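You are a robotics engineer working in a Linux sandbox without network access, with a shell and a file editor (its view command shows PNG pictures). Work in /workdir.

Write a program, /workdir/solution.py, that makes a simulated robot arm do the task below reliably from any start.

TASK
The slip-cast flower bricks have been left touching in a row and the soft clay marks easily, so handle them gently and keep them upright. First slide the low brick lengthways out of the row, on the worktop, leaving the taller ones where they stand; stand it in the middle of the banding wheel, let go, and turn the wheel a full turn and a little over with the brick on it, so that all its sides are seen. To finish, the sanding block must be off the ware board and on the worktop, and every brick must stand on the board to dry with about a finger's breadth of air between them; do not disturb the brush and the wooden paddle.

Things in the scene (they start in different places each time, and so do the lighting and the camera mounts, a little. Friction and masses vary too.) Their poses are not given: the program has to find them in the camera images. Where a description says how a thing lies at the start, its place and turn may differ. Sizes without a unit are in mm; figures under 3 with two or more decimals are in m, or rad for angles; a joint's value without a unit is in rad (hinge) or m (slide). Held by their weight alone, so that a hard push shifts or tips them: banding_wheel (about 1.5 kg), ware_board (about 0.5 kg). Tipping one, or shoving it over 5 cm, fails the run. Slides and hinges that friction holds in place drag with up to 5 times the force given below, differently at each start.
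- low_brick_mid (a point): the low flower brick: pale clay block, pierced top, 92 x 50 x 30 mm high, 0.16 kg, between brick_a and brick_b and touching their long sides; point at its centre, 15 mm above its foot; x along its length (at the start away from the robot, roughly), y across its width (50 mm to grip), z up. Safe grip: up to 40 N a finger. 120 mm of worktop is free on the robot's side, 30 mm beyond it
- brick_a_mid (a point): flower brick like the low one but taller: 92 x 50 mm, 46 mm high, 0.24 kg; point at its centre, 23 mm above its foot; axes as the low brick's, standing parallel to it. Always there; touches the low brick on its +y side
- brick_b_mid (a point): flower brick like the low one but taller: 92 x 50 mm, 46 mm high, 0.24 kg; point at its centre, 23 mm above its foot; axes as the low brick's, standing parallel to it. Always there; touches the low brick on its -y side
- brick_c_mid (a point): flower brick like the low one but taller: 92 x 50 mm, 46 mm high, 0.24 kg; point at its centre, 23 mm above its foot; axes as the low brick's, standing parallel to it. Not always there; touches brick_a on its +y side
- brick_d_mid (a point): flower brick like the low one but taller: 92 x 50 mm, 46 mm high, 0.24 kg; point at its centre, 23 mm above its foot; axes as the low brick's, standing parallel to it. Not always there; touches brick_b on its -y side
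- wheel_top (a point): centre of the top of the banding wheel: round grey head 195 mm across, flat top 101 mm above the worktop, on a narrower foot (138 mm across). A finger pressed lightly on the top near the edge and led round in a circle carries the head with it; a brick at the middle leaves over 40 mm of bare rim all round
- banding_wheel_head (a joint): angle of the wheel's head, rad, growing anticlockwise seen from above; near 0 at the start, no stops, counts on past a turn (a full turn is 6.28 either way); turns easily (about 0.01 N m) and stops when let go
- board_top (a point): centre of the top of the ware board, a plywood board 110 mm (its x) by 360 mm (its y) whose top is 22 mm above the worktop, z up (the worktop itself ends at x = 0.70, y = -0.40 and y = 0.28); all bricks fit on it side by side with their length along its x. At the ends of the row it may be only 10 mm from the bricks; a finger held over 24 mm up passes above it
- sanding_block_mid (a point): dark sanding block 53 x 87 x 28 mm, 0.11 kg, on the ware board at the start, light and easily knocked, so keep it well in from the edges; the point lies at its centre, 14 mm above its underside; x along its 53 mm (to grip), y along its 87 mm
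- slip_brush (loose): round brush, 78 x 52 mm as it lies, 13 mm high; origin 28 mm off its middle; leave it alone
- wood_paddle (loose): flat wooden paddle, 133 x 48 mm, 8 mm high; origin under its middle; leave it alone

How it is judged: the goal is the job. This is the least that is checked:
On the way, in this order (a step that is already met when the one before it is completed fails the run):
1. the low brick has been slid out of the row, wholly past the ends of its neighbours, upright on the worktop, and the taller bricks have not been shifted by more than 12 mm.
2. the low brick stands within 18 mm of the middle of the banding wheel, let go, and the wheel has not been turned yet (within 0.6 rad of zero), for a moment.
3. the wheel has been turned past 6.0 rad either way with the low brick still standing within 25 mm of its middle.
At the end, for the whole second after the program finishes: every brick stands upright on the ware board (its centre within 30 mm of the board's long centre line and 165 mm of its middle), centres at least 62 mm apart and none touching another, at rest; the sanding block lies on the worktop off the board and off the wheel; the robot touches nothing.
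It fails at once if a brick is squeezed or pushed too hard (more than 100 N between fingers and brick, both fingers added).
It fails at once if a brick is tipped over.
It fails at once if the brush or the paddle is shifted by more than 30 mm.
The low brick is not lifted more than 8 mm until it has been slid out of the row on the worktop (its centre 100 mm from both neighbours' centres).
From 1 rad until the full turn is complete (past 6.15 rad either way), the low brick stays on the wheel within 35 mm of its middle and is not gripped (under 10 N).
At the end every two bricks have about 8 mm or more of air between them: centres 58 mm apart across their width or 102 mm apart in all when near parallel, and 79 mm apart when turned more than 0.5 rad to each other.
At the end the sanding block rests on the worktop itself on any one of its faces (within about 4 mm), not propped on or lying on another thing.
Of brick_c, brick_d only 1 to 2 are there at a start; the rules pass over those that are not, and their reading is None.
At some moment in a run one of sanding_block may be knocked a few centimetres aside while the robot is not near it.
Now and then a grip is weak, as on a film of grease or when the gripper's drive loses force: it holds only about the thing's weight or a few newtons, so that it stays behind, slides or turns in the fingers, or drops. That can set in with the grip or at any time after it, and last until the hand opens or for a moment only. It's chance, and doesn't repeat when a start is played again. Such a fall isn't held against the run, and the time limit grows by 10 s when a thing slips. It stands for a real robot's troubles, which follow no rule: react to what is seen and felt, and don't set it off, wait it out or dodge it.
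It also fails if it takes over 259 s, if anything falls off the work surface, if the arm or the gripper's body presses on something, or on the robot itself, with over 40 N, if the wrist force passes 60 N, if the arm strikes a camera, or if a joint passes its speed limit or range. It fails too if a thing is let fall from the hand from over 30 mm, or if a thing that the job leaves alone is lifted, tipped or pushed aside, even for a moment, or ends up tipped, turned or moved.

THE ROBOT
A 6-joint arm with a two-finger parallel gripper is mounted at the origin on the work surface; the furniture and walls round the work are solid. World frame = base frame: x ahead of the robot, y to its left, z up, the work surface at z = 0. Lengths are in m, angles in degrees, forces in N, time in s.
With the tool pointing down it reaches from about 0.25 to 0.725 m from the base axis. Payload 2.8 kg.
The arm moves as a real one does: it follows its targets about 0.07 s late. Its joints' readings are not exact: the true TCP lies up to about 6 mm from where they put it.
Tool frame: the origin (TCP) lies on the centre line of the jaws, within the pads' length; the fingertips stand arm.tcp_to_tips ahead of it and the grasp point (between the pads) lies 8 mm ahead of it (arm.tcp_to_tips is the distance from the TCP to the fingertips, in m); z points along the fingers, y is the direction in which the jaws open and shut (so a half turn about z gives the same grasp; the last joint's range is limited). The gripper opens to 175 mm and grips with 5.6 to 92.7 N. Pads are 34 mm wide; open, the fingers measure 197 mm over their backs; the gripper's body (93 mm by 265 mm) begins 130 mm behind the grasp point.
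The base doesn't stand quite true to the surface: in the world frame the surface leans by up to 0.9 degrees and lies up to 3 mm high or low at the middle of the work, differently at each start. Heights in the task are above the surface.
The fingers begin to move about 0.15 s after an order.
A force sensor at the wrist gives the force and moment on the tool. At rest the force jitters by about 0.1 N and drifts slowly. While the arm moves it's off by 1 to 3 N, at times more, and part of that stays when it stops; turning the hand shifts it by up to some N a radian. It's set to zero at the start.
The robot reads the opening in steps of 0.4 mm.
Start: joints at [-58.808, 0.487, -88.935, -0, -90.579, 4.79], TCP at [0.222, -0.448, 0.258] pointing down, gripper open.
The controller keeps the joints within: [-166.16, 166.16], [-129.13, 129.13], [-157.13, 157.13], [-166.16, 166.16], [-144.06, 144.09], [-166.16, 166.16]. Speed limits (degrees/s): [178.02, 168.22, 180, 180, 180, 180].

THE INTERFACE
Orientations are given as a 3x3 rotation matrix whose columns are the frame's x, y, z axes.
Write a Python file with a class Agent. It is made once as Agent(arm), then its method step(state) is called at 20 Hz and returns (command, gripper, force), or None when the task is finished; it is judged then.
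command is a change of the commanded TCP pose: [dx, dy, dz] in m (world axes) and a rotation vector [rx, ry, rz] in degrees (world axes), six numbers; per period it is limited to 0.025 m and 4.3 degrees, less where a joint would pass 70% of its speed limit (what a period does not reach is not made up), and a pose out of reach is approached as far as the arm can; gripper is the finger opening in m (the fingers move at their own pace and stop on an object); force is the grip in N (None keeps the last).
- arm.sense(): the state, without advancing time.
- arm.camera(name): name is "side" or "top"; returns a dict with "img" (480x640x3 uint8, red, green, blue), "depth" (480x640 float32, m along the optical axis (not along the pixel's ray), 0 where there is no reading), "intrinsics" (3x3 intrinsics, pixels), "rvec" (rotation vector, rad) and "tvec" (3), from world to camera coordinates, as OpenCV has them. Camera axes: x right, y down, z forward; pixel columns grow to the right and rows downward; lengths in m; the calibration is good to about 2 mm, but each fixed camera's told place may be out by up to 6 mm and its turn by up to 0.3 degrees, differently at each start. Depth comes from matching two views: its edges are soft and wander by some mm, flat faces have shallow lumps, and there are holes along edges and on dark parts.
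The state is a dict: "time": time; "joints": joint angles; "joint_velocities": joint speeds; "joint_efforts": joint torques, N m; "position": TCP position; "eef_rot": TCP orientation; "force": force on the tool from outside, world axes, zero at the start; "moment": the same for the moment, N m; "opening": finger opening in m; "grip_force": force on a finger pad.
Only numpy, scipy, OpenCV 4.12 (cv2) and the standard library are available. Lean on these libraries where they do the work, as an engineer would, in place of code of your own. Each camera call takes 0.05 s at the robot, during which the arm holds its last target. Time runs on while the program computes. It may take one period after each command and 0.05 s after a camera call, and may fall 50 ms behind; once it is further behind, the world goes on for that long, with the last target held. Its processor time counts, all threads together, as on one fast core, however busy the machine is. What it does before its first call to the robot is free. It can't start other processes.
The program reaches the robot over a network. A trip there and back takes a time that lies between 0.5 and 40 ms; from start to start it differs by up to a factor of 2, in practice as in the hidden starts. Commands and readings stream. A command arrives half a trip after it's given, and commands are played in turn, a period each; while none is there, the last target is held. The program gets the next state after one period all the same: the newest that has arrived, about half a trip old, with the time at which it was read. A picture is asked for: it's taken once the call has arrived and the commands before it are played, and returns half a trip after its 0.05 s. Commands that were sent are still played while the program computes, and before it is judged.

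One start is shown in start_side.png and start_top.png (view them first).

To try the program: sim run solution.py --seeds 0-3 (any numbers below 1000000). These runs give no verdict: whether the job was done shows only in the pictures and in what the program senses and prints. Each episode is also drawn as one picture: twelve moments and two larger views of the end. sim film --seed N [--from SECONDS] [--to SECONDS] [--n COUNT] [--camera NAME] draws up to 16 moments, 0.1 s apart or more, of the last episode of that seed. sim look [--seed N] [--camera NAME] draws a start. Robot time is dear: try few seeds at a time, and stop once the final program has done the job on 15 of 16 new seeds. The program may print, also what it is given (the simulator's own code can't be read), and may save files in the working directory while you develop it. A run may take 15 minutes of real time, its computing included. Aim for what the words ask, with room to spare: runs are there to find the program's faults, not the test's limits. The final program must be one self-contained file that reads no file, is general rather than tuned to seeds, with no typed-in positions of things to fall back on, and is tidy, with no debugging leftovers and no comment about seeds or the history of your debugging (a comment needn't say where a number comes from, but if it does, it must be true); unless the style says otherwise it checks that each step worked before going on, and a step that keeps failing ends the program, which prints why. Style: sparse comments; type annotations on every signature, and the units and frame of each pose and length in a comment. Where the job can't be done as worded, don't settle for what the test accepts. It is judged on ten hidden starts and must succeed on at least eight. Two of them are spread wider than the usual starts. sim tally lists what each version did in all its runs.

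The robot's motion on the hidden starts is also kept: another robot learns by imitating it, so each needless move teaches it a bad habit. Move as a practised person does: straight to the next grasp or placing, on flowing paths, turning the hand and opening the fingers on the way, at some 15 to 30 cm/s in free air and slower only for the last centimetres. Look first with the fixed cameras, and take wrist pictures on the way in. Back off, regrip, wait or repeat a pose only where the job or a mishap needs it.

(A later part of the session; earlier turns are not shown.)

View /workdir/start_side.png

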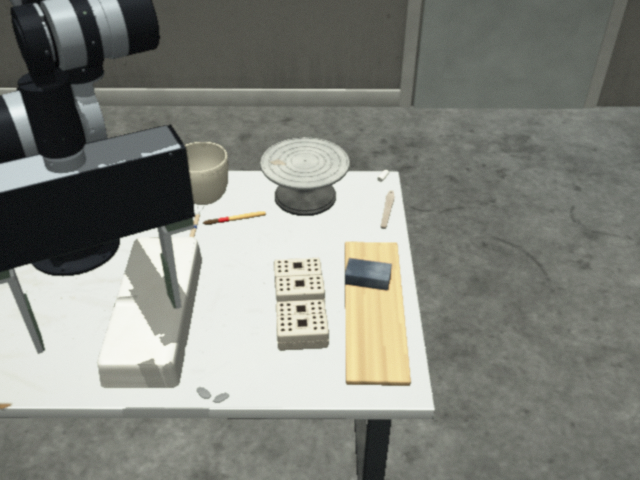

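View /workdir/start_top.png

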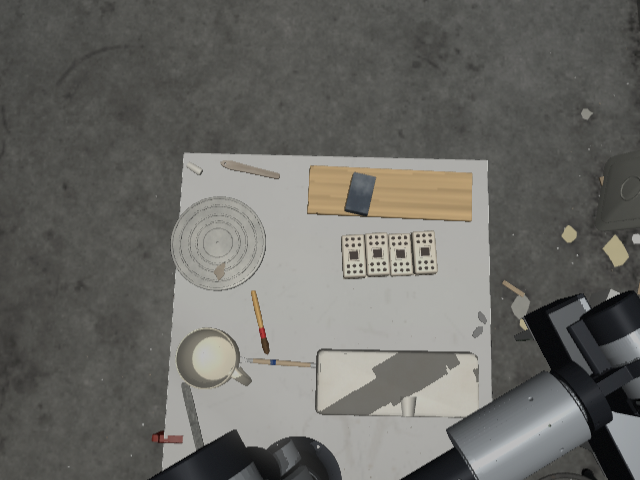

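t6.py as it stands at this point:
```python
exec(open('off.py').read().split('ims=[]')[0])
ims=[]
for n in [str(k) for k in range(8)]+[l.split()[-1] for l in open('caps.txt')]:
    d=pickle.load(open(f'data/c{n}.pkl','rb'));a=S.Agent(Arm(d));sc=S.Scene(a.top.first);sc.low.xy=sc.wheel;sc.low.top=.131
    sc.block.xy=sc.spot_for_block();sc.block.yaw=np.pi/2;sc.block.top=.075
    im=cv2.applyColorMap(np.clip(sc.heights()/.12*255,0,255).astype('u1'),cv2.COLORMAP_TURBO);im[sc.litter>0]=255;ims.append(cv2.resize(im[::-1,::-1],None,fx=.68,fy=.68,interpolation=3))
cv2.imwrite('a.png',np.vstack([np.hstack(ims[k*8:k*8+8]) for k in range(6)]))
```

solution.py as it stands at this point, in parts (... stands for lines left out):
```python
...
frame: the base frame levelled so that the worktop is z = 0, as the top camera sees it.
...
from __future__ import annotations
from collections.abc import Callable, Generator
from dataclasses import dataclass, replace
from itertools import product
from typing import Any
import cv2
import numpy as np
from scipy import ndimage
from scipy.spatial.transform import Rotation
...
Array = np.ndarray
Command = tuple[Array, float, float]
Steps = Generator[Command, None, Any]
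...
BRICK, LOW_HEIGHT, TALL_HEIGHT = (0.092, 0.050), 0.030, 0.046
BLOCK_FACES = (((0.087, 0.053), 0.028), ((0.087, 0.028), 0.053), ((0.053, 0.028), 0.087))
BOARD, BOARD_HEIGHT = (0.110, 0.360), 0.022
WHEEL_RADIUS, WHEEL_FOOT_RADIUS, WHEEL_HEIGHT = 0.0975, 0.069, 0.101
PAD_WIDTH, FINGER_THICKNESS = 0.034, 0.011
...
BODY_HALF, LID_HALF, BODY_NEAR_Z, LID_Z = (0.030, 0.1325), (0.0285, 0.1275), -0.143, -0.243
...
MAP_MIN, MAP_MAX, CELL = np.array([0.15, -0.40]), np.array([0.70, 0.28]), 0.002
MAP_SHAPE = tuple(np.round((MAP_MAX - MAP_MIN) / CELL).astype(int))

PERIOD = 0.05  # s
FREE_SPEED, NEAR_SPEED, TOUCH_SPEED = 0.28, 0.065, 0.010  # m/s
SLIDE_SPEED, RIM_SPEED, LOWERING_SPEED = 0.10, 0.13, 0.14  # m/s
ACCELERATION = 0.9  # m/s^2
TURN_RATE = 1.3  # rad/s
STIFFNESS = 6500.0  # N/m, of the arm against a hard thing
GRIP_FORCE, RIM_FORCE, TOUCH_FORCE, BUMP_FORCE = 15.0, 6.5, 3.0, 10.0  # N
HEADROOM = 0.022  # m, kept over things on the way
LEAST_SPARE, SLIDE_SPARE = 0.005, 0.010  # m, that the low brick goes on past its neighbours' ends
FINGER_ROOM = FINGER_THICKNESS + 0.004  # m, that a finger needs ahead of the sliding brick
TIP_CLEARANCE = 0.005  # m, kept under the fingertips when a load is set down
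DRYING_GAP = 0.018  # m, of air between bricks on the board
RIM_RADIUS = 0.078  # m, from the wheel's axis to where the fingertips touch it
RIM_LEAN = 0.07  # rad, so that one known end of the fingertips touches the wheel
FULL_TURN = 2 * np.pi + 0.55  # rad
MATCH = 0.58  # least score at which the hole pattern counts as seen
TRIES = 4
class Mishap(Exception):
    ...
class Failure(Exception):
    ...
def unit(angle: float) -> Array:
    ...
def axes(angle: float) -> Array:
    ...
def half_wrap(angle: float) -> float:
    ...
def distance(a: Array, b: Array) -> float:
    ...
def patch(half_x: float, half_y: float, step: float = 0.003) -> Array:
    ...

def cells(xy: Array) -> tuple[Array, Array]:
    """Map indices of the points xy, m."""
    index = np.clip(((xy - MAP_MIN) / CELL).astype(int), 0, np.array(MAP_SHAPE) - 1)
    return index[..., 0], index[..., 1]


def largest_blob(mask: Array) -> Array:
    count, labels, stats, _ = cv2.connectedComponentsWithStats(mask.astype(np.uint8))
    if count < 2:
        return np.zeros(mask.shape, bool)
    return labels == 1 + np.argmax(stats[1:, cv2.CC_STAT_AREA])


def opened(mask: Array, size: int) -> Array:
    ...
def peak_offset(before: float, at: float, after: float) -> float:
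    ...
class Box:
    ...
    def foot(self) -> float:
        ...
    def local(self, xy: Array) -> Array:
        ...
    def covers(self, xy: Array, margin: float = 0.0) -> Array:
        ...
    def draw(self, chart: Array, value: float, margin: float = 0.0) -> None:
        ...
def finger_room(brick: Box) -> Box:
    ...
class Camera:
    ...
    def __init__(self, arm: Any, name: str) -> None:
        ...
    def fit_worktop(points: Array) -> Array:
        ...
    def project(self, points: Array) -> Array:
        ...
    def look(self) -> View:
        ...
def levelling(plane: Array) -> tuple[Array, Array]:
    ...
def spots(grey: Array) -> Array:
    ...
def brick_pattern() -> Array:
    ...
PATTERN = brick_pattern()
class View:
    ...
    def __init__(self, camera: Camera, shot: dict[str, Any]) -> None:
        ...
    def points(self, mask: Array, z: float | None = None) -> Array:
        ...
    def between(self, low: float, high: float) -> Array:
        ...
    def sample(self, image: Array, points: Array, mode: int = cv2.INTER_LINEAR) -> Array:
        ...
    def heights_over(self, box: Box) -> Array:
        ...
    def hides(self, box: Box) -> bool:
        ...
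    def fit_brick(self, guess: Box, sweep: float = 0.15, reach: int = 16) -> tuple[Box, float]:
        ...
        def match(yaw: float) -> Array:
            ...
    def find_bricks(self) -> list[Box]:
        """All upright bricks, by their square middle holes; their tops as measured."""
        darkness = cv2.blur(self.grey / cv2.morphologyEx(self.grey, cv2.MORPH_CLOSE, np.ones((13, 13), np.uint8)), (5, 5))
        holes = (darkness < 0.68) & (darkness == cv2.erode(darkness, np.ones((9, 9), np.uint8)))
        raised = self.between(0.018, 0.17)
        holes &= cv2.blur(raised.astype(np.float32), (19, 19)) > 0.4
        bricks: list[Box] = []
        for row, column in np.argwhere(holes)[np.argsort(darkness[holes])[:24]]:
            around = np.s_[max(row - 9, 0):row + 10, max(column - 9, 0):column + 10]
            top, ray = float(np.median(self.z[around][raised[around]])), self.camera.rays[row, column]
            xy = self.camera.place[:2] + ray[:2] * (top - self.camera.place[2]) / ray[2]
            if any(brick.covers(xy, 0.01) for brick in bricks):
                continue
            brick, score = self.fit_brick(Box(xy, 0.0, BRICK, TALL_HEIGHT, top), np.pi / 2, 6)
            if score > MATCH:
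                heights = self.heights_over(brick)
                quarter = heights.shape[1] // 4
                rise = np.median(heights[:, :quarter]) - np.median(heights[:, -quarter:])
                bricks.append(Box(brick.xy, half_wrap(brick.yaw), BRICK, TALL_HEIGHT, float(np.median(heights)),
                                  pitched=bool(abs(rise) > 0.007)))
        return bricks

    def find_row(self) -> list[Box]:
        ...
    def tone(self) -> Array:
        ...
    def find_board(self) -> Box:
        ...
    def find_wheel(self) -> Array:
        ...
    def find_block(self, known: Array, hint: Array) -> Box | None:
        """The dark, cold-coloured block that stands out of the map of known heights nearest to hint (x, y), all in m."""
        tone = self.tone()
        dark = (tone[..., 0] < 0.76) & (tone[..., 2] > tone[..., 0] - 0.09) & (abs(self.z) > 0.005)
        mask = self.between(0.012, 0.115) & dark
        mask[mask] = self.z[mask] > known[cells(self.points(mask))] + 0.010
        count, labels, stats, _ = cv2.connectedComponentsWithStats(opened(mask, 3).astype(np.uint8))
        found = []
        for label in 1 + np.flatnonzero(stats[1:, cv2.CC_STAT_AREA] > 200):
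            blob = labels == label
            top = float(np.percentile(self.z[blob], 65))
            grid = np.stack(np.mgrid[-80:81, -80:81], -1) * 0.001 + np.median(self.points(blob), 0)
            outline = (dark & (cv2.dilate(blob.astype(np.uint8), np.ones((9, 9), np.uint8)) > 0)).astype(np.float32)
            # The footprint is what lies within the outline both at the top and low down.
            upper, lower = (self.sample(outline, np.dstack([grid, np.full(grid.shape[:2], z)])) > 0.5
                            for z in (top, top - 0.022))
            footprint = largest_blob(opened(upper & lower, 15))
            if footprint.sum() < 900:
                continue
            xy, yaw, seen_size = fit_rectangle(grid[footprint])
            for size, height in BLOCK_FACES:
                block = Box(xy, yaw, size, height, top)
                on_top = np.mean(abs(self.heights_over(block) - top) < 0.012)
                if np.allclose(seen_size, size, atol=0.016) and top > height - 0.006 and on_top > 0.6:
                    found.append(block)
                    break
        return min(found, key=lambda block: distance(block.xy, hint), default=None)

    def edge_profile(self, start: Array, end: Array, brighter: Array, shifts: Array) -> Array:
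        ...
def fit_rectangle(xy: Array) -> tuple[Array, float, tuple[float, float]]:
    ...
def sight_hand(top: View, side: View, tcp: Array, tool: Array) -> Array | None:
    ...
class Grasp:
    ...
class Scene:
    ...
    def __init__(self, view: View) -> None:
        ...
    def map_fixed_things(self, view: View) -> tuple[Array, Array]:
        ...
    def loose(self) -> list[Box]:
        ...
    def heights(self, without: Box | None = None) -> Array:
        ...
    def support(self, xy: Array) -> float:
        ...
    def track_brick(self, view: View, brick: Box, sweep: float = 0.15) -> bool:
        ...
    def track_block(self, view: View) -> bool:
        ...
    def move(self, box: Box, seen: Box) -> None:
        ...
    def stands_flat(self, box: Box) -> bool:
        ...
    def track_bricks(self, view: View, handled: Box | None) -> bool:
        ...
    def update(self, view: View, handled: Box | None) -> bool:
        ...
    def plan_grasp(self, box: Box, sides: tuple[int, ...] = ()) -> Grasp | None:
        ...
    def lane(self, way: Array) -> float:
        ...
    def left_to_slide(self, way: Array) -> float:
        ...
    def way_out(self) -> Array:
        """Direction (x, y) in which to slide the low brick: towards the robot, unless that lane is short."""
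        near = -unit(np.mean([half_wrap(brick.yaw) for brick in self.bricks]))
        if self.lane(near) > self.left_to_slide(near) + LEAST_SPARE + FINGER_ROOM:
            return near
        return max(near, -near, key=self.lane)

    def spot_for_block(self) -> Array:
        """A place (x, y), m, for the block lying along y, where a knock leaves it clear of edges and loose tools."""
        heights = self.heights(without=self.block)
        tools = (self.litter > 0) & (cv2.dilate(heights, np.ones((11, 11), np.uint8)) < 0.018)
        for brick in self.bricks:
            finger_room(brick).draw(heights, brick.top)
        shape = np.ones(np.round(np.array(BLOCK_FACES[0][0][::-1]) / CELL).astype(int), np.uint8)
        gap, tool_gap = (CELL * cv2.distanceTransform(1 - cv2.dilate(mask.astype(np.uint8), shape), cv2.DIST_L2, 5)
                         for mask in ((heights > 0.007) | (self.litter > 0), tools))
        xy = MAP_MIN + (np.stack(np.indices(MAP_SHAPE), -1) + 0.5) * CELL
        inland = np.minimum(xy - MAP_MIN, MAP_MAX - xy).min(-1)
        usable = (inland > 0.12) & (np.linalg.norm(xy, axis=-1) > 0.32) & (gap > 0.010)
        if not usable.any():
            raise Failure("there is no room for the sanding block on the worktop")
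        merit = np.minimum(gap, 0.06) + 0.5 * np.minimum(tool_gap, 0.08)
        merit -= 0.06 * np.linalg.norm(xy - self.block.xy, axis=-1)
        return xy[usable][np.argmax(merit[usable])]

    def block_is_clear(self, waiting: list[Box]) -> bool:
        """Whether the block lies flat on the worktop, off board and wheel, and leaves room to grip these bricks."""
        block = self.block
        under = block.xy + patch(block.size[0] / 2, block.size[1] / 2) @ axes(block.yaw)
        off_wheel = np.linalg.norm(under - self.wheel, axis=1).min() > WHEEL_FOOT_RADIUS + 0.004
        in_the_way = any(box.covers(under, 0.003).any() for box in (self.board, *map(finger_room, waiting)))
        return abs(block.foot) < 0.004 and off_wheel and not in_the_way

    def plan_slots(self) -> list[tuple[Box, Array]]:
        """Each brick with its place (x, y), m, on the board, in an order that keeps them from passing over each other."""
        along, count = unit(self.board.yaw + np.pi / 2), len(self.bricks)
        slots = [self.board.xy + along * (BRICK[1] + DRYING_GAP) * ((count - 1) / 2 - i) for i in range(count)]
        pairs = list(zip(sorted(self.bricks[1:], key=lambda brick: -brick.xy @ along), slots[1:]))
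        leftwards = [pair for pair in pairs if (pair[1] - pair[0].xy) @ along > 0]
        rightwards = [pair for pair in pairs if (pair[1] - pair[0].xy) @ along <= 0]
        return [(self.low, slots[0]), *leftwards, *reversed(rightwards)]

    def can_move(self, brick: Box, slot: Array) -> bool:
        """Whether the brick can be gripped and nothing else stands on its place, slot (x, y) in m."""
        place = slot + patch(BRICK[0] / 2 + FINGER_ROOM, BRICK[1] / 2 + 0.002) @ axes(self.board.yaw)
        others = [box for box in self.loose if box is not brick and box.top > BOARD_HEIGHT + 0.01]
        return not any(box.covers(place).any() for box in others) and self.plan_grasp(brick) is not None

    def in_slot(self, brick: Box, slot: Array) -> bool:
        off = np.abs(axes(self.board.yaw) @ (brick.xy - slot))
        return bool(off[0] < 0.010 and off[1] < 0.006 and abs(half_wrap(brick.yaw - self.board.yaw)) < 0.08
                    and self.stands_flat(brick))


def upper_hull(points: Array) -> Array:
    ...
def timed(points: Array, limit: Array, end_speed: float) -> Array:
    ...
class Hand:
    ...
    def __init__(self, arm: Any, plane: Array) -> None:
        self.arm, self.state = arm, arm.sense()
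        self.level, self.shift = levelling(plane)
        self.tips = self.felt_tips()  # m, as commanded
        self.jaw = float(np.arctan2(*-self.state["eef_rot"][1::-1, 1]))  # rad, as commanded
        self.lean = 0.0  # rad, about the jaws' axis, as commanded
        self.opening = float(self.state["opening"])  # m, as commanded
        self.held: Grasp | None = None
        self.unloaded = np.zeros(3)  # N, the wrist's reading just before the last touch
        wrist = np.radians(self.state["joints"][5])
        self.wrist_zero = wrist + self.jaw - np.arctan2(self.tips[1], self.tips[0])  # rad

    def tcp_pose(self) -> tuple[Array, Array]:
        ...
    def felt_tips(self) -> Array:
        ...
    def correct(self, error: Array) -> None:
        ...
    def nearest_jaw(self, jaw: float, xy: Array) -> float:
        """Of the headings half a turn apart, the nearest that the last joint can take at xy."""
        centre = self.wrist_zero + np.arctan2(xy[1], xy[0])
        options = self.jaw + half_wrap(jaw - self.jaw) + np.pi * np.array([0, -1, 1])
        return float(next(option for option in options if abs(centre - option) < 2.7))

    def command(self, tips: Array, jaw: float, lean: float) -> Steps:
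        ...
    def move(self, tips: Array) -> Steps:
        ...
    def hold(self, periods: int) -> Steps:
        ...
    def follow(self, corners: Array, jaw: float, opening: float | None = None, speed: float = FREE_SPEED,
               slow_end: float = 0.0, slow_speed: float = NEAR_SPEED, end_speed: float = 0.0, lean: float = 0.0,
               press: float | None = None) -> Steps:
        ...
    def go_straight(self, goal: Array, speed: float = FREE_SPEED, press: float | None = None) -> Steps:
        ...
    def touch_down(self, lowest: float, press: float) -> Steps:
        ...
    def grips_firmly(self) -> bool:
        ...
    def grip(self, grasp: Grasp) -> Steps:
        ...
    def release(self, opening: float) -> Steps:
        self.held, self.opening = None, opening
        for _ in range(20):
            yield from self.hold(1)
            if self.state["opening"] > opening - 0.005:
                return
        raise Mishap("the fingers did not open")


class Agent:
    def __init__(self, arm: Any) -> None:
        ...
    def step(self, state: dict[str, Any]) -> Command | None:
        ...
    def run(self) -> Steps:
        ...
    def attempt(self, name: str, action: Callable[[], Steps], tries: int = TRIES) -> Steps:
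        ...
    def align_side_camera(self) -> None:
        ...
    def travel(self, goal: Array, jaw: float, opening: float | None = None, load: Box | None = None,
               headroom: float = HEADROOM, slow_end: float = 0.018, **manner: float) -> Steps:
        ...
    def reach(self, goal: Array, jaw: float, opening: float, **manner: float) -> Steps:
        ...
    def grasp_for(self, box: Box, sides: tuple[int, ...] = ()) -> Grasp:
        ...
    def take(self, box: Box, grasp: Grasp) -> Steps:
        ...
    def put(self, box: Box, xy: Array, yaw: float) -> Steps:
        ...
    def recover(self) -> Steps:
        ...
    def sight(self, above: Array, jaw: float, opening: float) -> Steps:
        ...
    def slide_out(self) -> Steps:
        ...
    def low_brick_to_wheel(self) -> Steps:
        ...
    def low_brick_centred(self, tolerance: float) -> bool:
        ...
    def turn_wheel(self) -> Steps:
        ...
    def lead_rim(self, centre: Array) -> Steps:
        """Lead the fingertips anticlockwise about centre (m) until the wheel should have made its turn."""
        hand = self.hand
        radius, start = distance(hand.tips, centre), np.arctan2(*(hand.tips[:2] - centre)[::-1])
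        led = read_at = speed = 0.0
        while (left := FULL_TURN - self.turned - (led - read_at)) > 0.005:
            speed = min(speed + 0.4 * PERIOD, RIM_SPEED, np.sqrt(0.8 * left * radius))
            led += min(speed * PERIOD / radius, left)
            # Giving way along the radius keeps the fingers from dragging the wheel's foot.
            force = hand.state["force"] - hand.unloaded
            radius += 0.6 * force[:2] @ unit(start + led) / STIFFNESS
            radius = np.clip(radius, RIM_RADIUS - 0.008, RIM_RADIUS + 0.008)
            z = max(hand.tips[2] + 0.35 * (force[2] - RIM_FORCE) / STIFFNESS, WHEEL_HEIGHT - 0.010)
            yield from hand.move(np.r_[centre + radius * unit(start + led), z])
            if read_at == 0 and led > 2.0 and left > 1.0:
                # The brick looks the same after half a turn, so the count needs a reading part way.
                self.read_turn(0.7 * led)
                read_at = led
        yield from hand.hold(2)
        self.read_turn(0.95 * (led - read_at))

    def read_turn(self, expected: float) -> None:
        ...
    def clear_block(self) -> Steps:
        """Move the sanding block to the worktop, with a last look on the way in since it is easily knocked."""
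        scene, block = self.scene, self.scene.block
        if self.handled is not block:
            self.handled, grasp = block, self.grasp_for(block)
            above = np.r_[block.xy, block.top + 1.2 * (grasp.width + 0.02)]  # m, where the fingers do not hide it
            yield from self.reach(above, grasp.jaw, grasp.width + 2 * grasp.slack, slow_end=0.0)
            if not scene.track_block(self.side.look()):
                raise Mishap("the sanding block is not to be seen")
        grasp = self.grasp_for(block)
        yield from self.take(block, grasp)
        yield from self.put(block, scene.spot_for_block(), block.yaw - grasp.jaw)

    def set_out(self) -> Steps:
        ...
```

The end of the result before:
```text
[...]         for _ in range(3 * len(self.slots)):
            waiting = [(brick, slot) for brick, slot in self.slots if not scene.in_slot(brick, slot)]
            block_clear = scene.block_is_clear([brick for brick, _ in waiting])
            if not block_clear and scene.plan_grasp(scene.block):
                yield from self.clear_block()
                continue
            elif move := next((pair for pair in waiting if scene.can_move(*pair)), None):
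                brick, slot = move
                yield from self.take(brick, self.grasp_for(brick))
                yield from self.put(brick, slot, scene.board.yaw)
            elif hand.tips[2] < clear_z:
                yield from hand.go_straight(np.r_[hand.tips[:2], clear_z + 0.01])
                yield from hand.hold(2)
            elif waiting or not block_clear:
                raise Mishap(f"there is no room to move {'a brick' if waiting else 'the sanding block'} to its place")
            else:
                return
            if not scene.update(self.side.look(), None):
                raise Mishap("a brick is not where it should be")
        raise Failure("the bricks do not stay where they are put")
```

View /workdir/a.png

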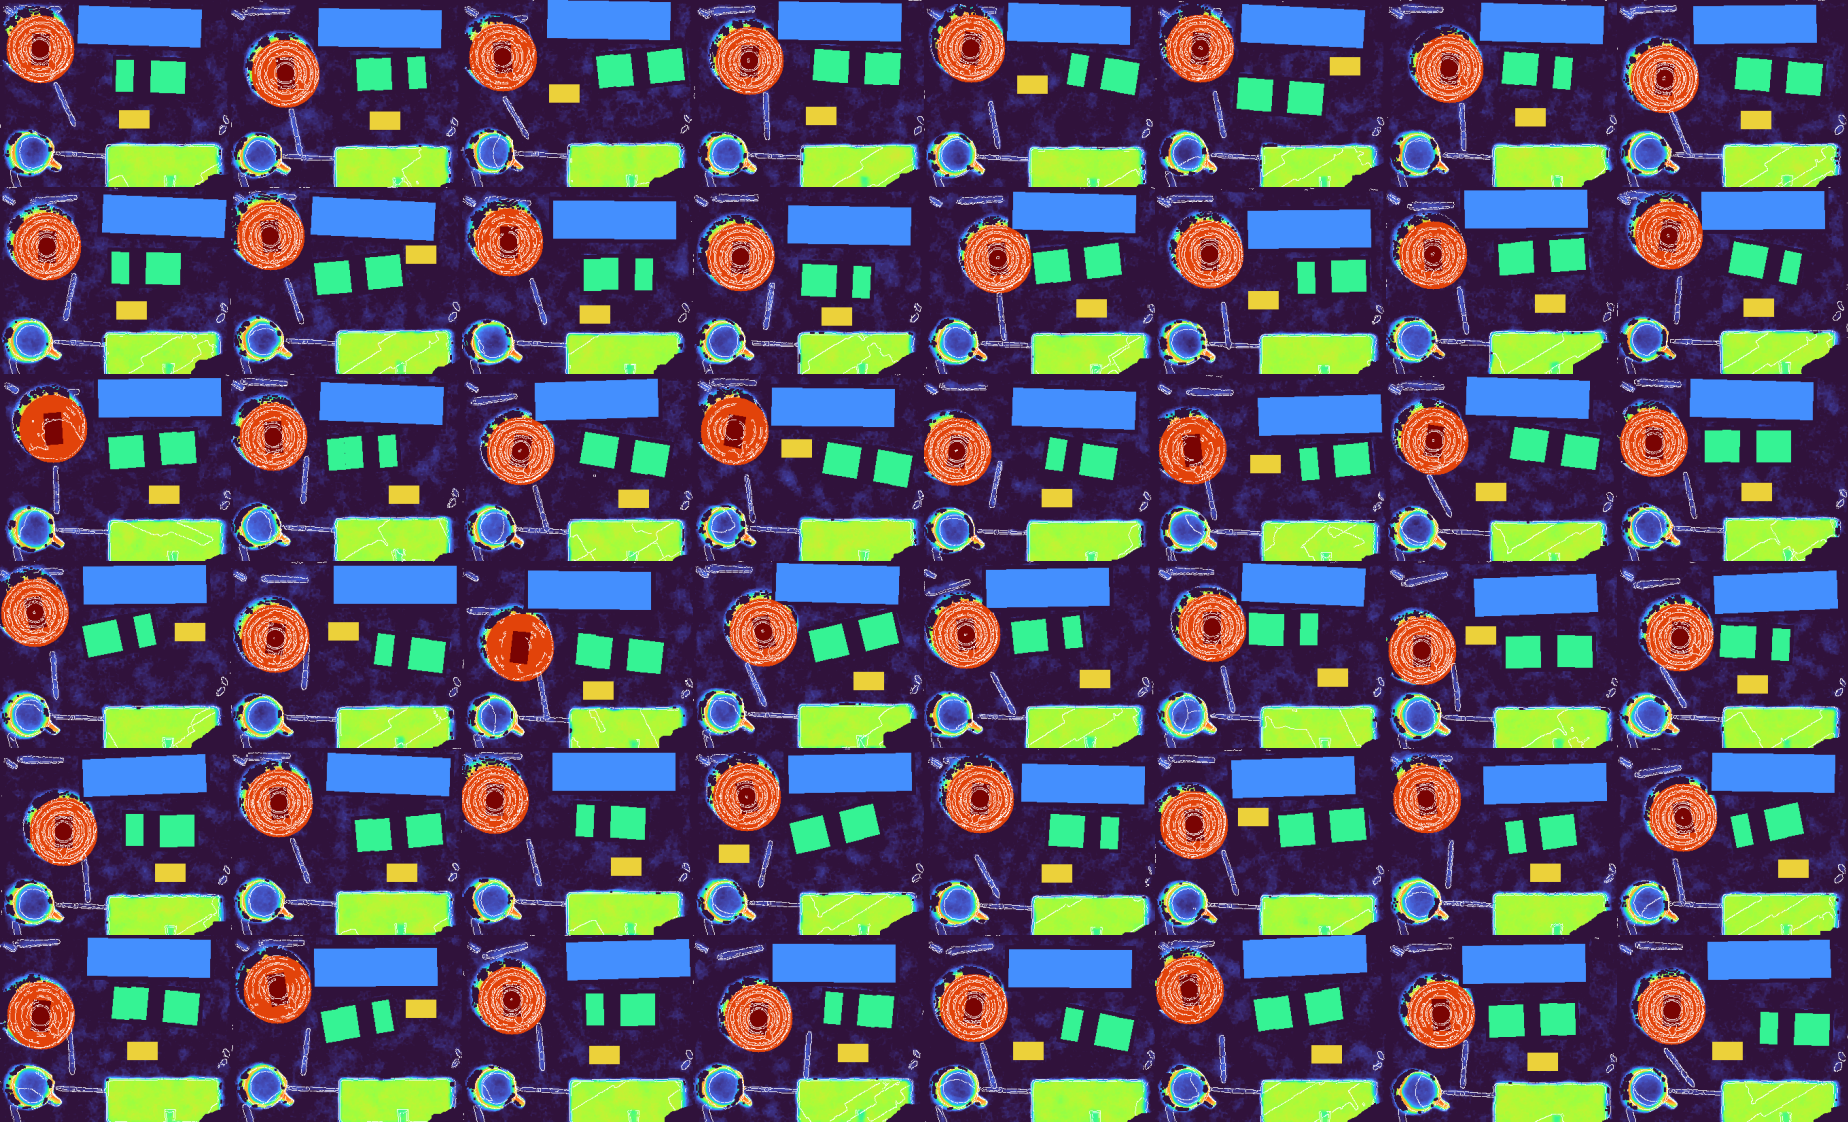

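```bash
cd /workdir; python3 - <<'E'
exec(open('ed.py').read())
sect("    def spot_for_block","    def block_is_clear",'''    def spot_for_block(self, width: float) -> Array:
        """A place (x, y), m, where a knock leaves the block clear of edges and tools; width (m) will lie along x."""
        heights = self.heights(without=self.block)
        tools = (self.litter > 0) & (cv2.dilate(heights, np.ones((11, 11), np.uint8)) < 0.018)
        taken = ((heights > 0.007) | (self.litter > 0)).astype(np.uint8)
        fingers_fit = gaps(taken, width + 2 * (FINGER_THICKNESS + 0.009), PAD_WIDTH) > 0.006
        for brick in self.bricks:
            finger_room(brick).draw(taken, 1)
        gap, tool_gap = (gaps(mask, width, sum(self.block.size) - width) for mask in (taken, tools))
        xy = MAP_MIN + (np.stack(np.indices(MAP_SHAPE), -1) + 0.5) * CELL
        inland = np.minimum(xy - MAP_MIN, MAP_MAX - xy).min(-1)
        usable = fingers_fit & (gap > 0.006) & (inland > 0.10) & (np.linalg.norm(xy, axis=-1) > 0.32)
        if not usable.any():
            raise Failure("there is no room for the sanding block on the worktop")
        merit = np.minimum(gap, 0.06) + 0.7 * np.minimum(tool_gap, 0.07) + 2 * np.minimum(inland, 0.13)
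        merit -= 0.06 * np.linalg.norm(xy - self.block.xy, axis=-1)
        return xy[usable][np.argmax(merit[usable])]

''')
rep("def largest_blob",'''def gaps(taken: Array, size_x: float, size_y: float) -> Array:
    """Map of the gap, m, between the taken cells and a rectangle of these sizes (m) centred on each cell."""
    shape = np.ones((round(size_x / CELL), round(size_y / CELL)), np.uint8)
    return CELL * cv2.distanceTransform(1 - cv2.dilate(taken.astype(np.uint8), shape), cv2.DIST_L2, 5)


def largest_blob''')
rep("scene.spot_for_block()","scene.spot_for_block(grasp.width)")
sect("    def plan_slots","        pairs = list(zip",'''    def plan_slots(self) -> list[tuple[Box, Array]]:
        """Each brick with its place (x, y), m, on the board, ordered so that they need not pass over each other."""
        along, count = unit(self.board.yaw + np.pi / 2), len(self.bricks)
        end = (BRICK[1] + DRYING_GAP) * (count - 1) / 2
        outline = patch(BRICK[0] / 2 + FINGER_ROOM + 0.005, BRICK[1] / 2) @ axes(self.board.yaw)
        # The places move along the board if the wheel's head overhangs the first.
        for shift in np.linspace(0, 0.024, 7):
            last = min(end + shift, (BOARD[1] - BRICK[1]) / 2 - 0.005)
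            slots = self.board.xy + np.linspace(end - shift, -last, count)[:, None] * along
            if np.linalg.norm(slots[0] + outline - self.wheel, axis=1).min() > WHEEL_RADIUS + 0.008:
                break
''')
rep("off[1] < 0.006","off[1] < 0.005")
rep('raise Mishap("the fingers did not open")','raise Failure("the fingers did not open")')
rep("                continue\n            elif move","                continue\n            if move")
rep('''        darkness = cv2.blur(self.grey / cv2.morphologyEx(self.grey, cv2.MORPH_CLOSE, np.ones((13, 13), np.uint8)), (5, 5))
''','''        surround = cv2.morphologyEx(self.grey, cv2.MORPH_CLOSE, np.ones((13, 13), np.uint8))
        darkness = cv2.blur(self.grey / surround, (5, 5))
''')
rep('"""The dark, cold-coloured block that stands out of the map of known heights nearest to hint (x, y), all in m."""','"""The dark block that stands out of the map of known heights (m) nearest to hint (x, y), m."""')
rep("float(np.arctan2(*-self.state[\"eef_rot\"][1::-1, 1]))  # rad, as commanded","heading_of(-self.state[\"eef_rot\"][:, 1])  # rad, of the jaws' axis, as commanded")
rep("np.arctan2(self.tips[1], self.tips[0])  # rad","heading_of(self.tips)  # rad, last joint = this + bearing - jaw")
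rep("np.arctan2(xy[1], xy[0])","heading_of(xy)")
rep("np.arctan2(*(hand.tips[:2] - centre)[::-1])","heading_of(hand.tips[:2] - centre)")
rep("def axes(",'''def heading_of(vector: Array) -> float:
    return float(np.arctan2(vector[1], vector[0]))


def axes(''')
rep("GRIP_FORCE, RIM_FORCE","GRIP_FORCE, RIM_FORCE")
save()
E
awk 'length>120{print FILENAME": "FNR}' solution.py; sed -i 's/spot_for_block()/spot_for_block(.053)/; s/sc.block.xy=sc.spot/sl=sc.plan_slots();print(round(sc.board.local(sl[0][1])[1]*1e3),end=" ");sc.block.xy=sc.spot/' t6.py; python3 t6.py; echo
cat > t7.py <<'E'
exec(open('off.py').read().split('ims=[]')[0])
for f in sorted(glob.glob('logs/*')):
    L=pickle.load(open(f,'rb'));V=L['views'];d={}
    for n in('top','side'):
        d[n]=dict([v for v in V if v[1]==n][0][2]);d[n]['img'],d[n]['depth']=L['first'][n]
    d['state']=V[0][3];a=S.Agent(Arm(d));sc=a.scene=S.Scene(a.top.first);a.align_side_camera()
    w=S.View(a.side,[v for v in V if v[1]=='side'][1][2]);print([round(S.distance(w.fit_brick(b)[0].xy,a.side.first.fit_brick(b)[0].xy)*1e3,1) for b in sc.bricks[1:]],end=' ')
E
python3 t7.py; python3 -m pyflakes solution.py 2>&1 | head
```

View /workdir/a.png

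```text
102 102 136 136 102 136 102 136 102 136 102 102 124 102 136 102 136 102 128 136 102 102 136 136 102 102 136 120 102 102 136 102 102 136 102 136 102 136 102 102 136 102 102 102 102 136 136 102 
[1.0, 0.8, 0.0, 0.0] [0.0, 1.6, 0.0, 1.4] [0.1, 0.2, 1.3, 0.8] [0.0, 0.0, 0.2, 0.0] [1.2, 0.0, 0.0] [1.5, 1.7, 0.0] [0.0, 0.0, 1.2] [1.6, 1.2, 0.0] [0.0, 0.0, 0.0, 0.0] [0.0, 0.0, 1.7, 1.4] [1.4, 0.1, 0.0, 1.1] [0.0, 0.0, 2.1] solution.py:384:14: local variable 'body_y' is assigned to but never used
```

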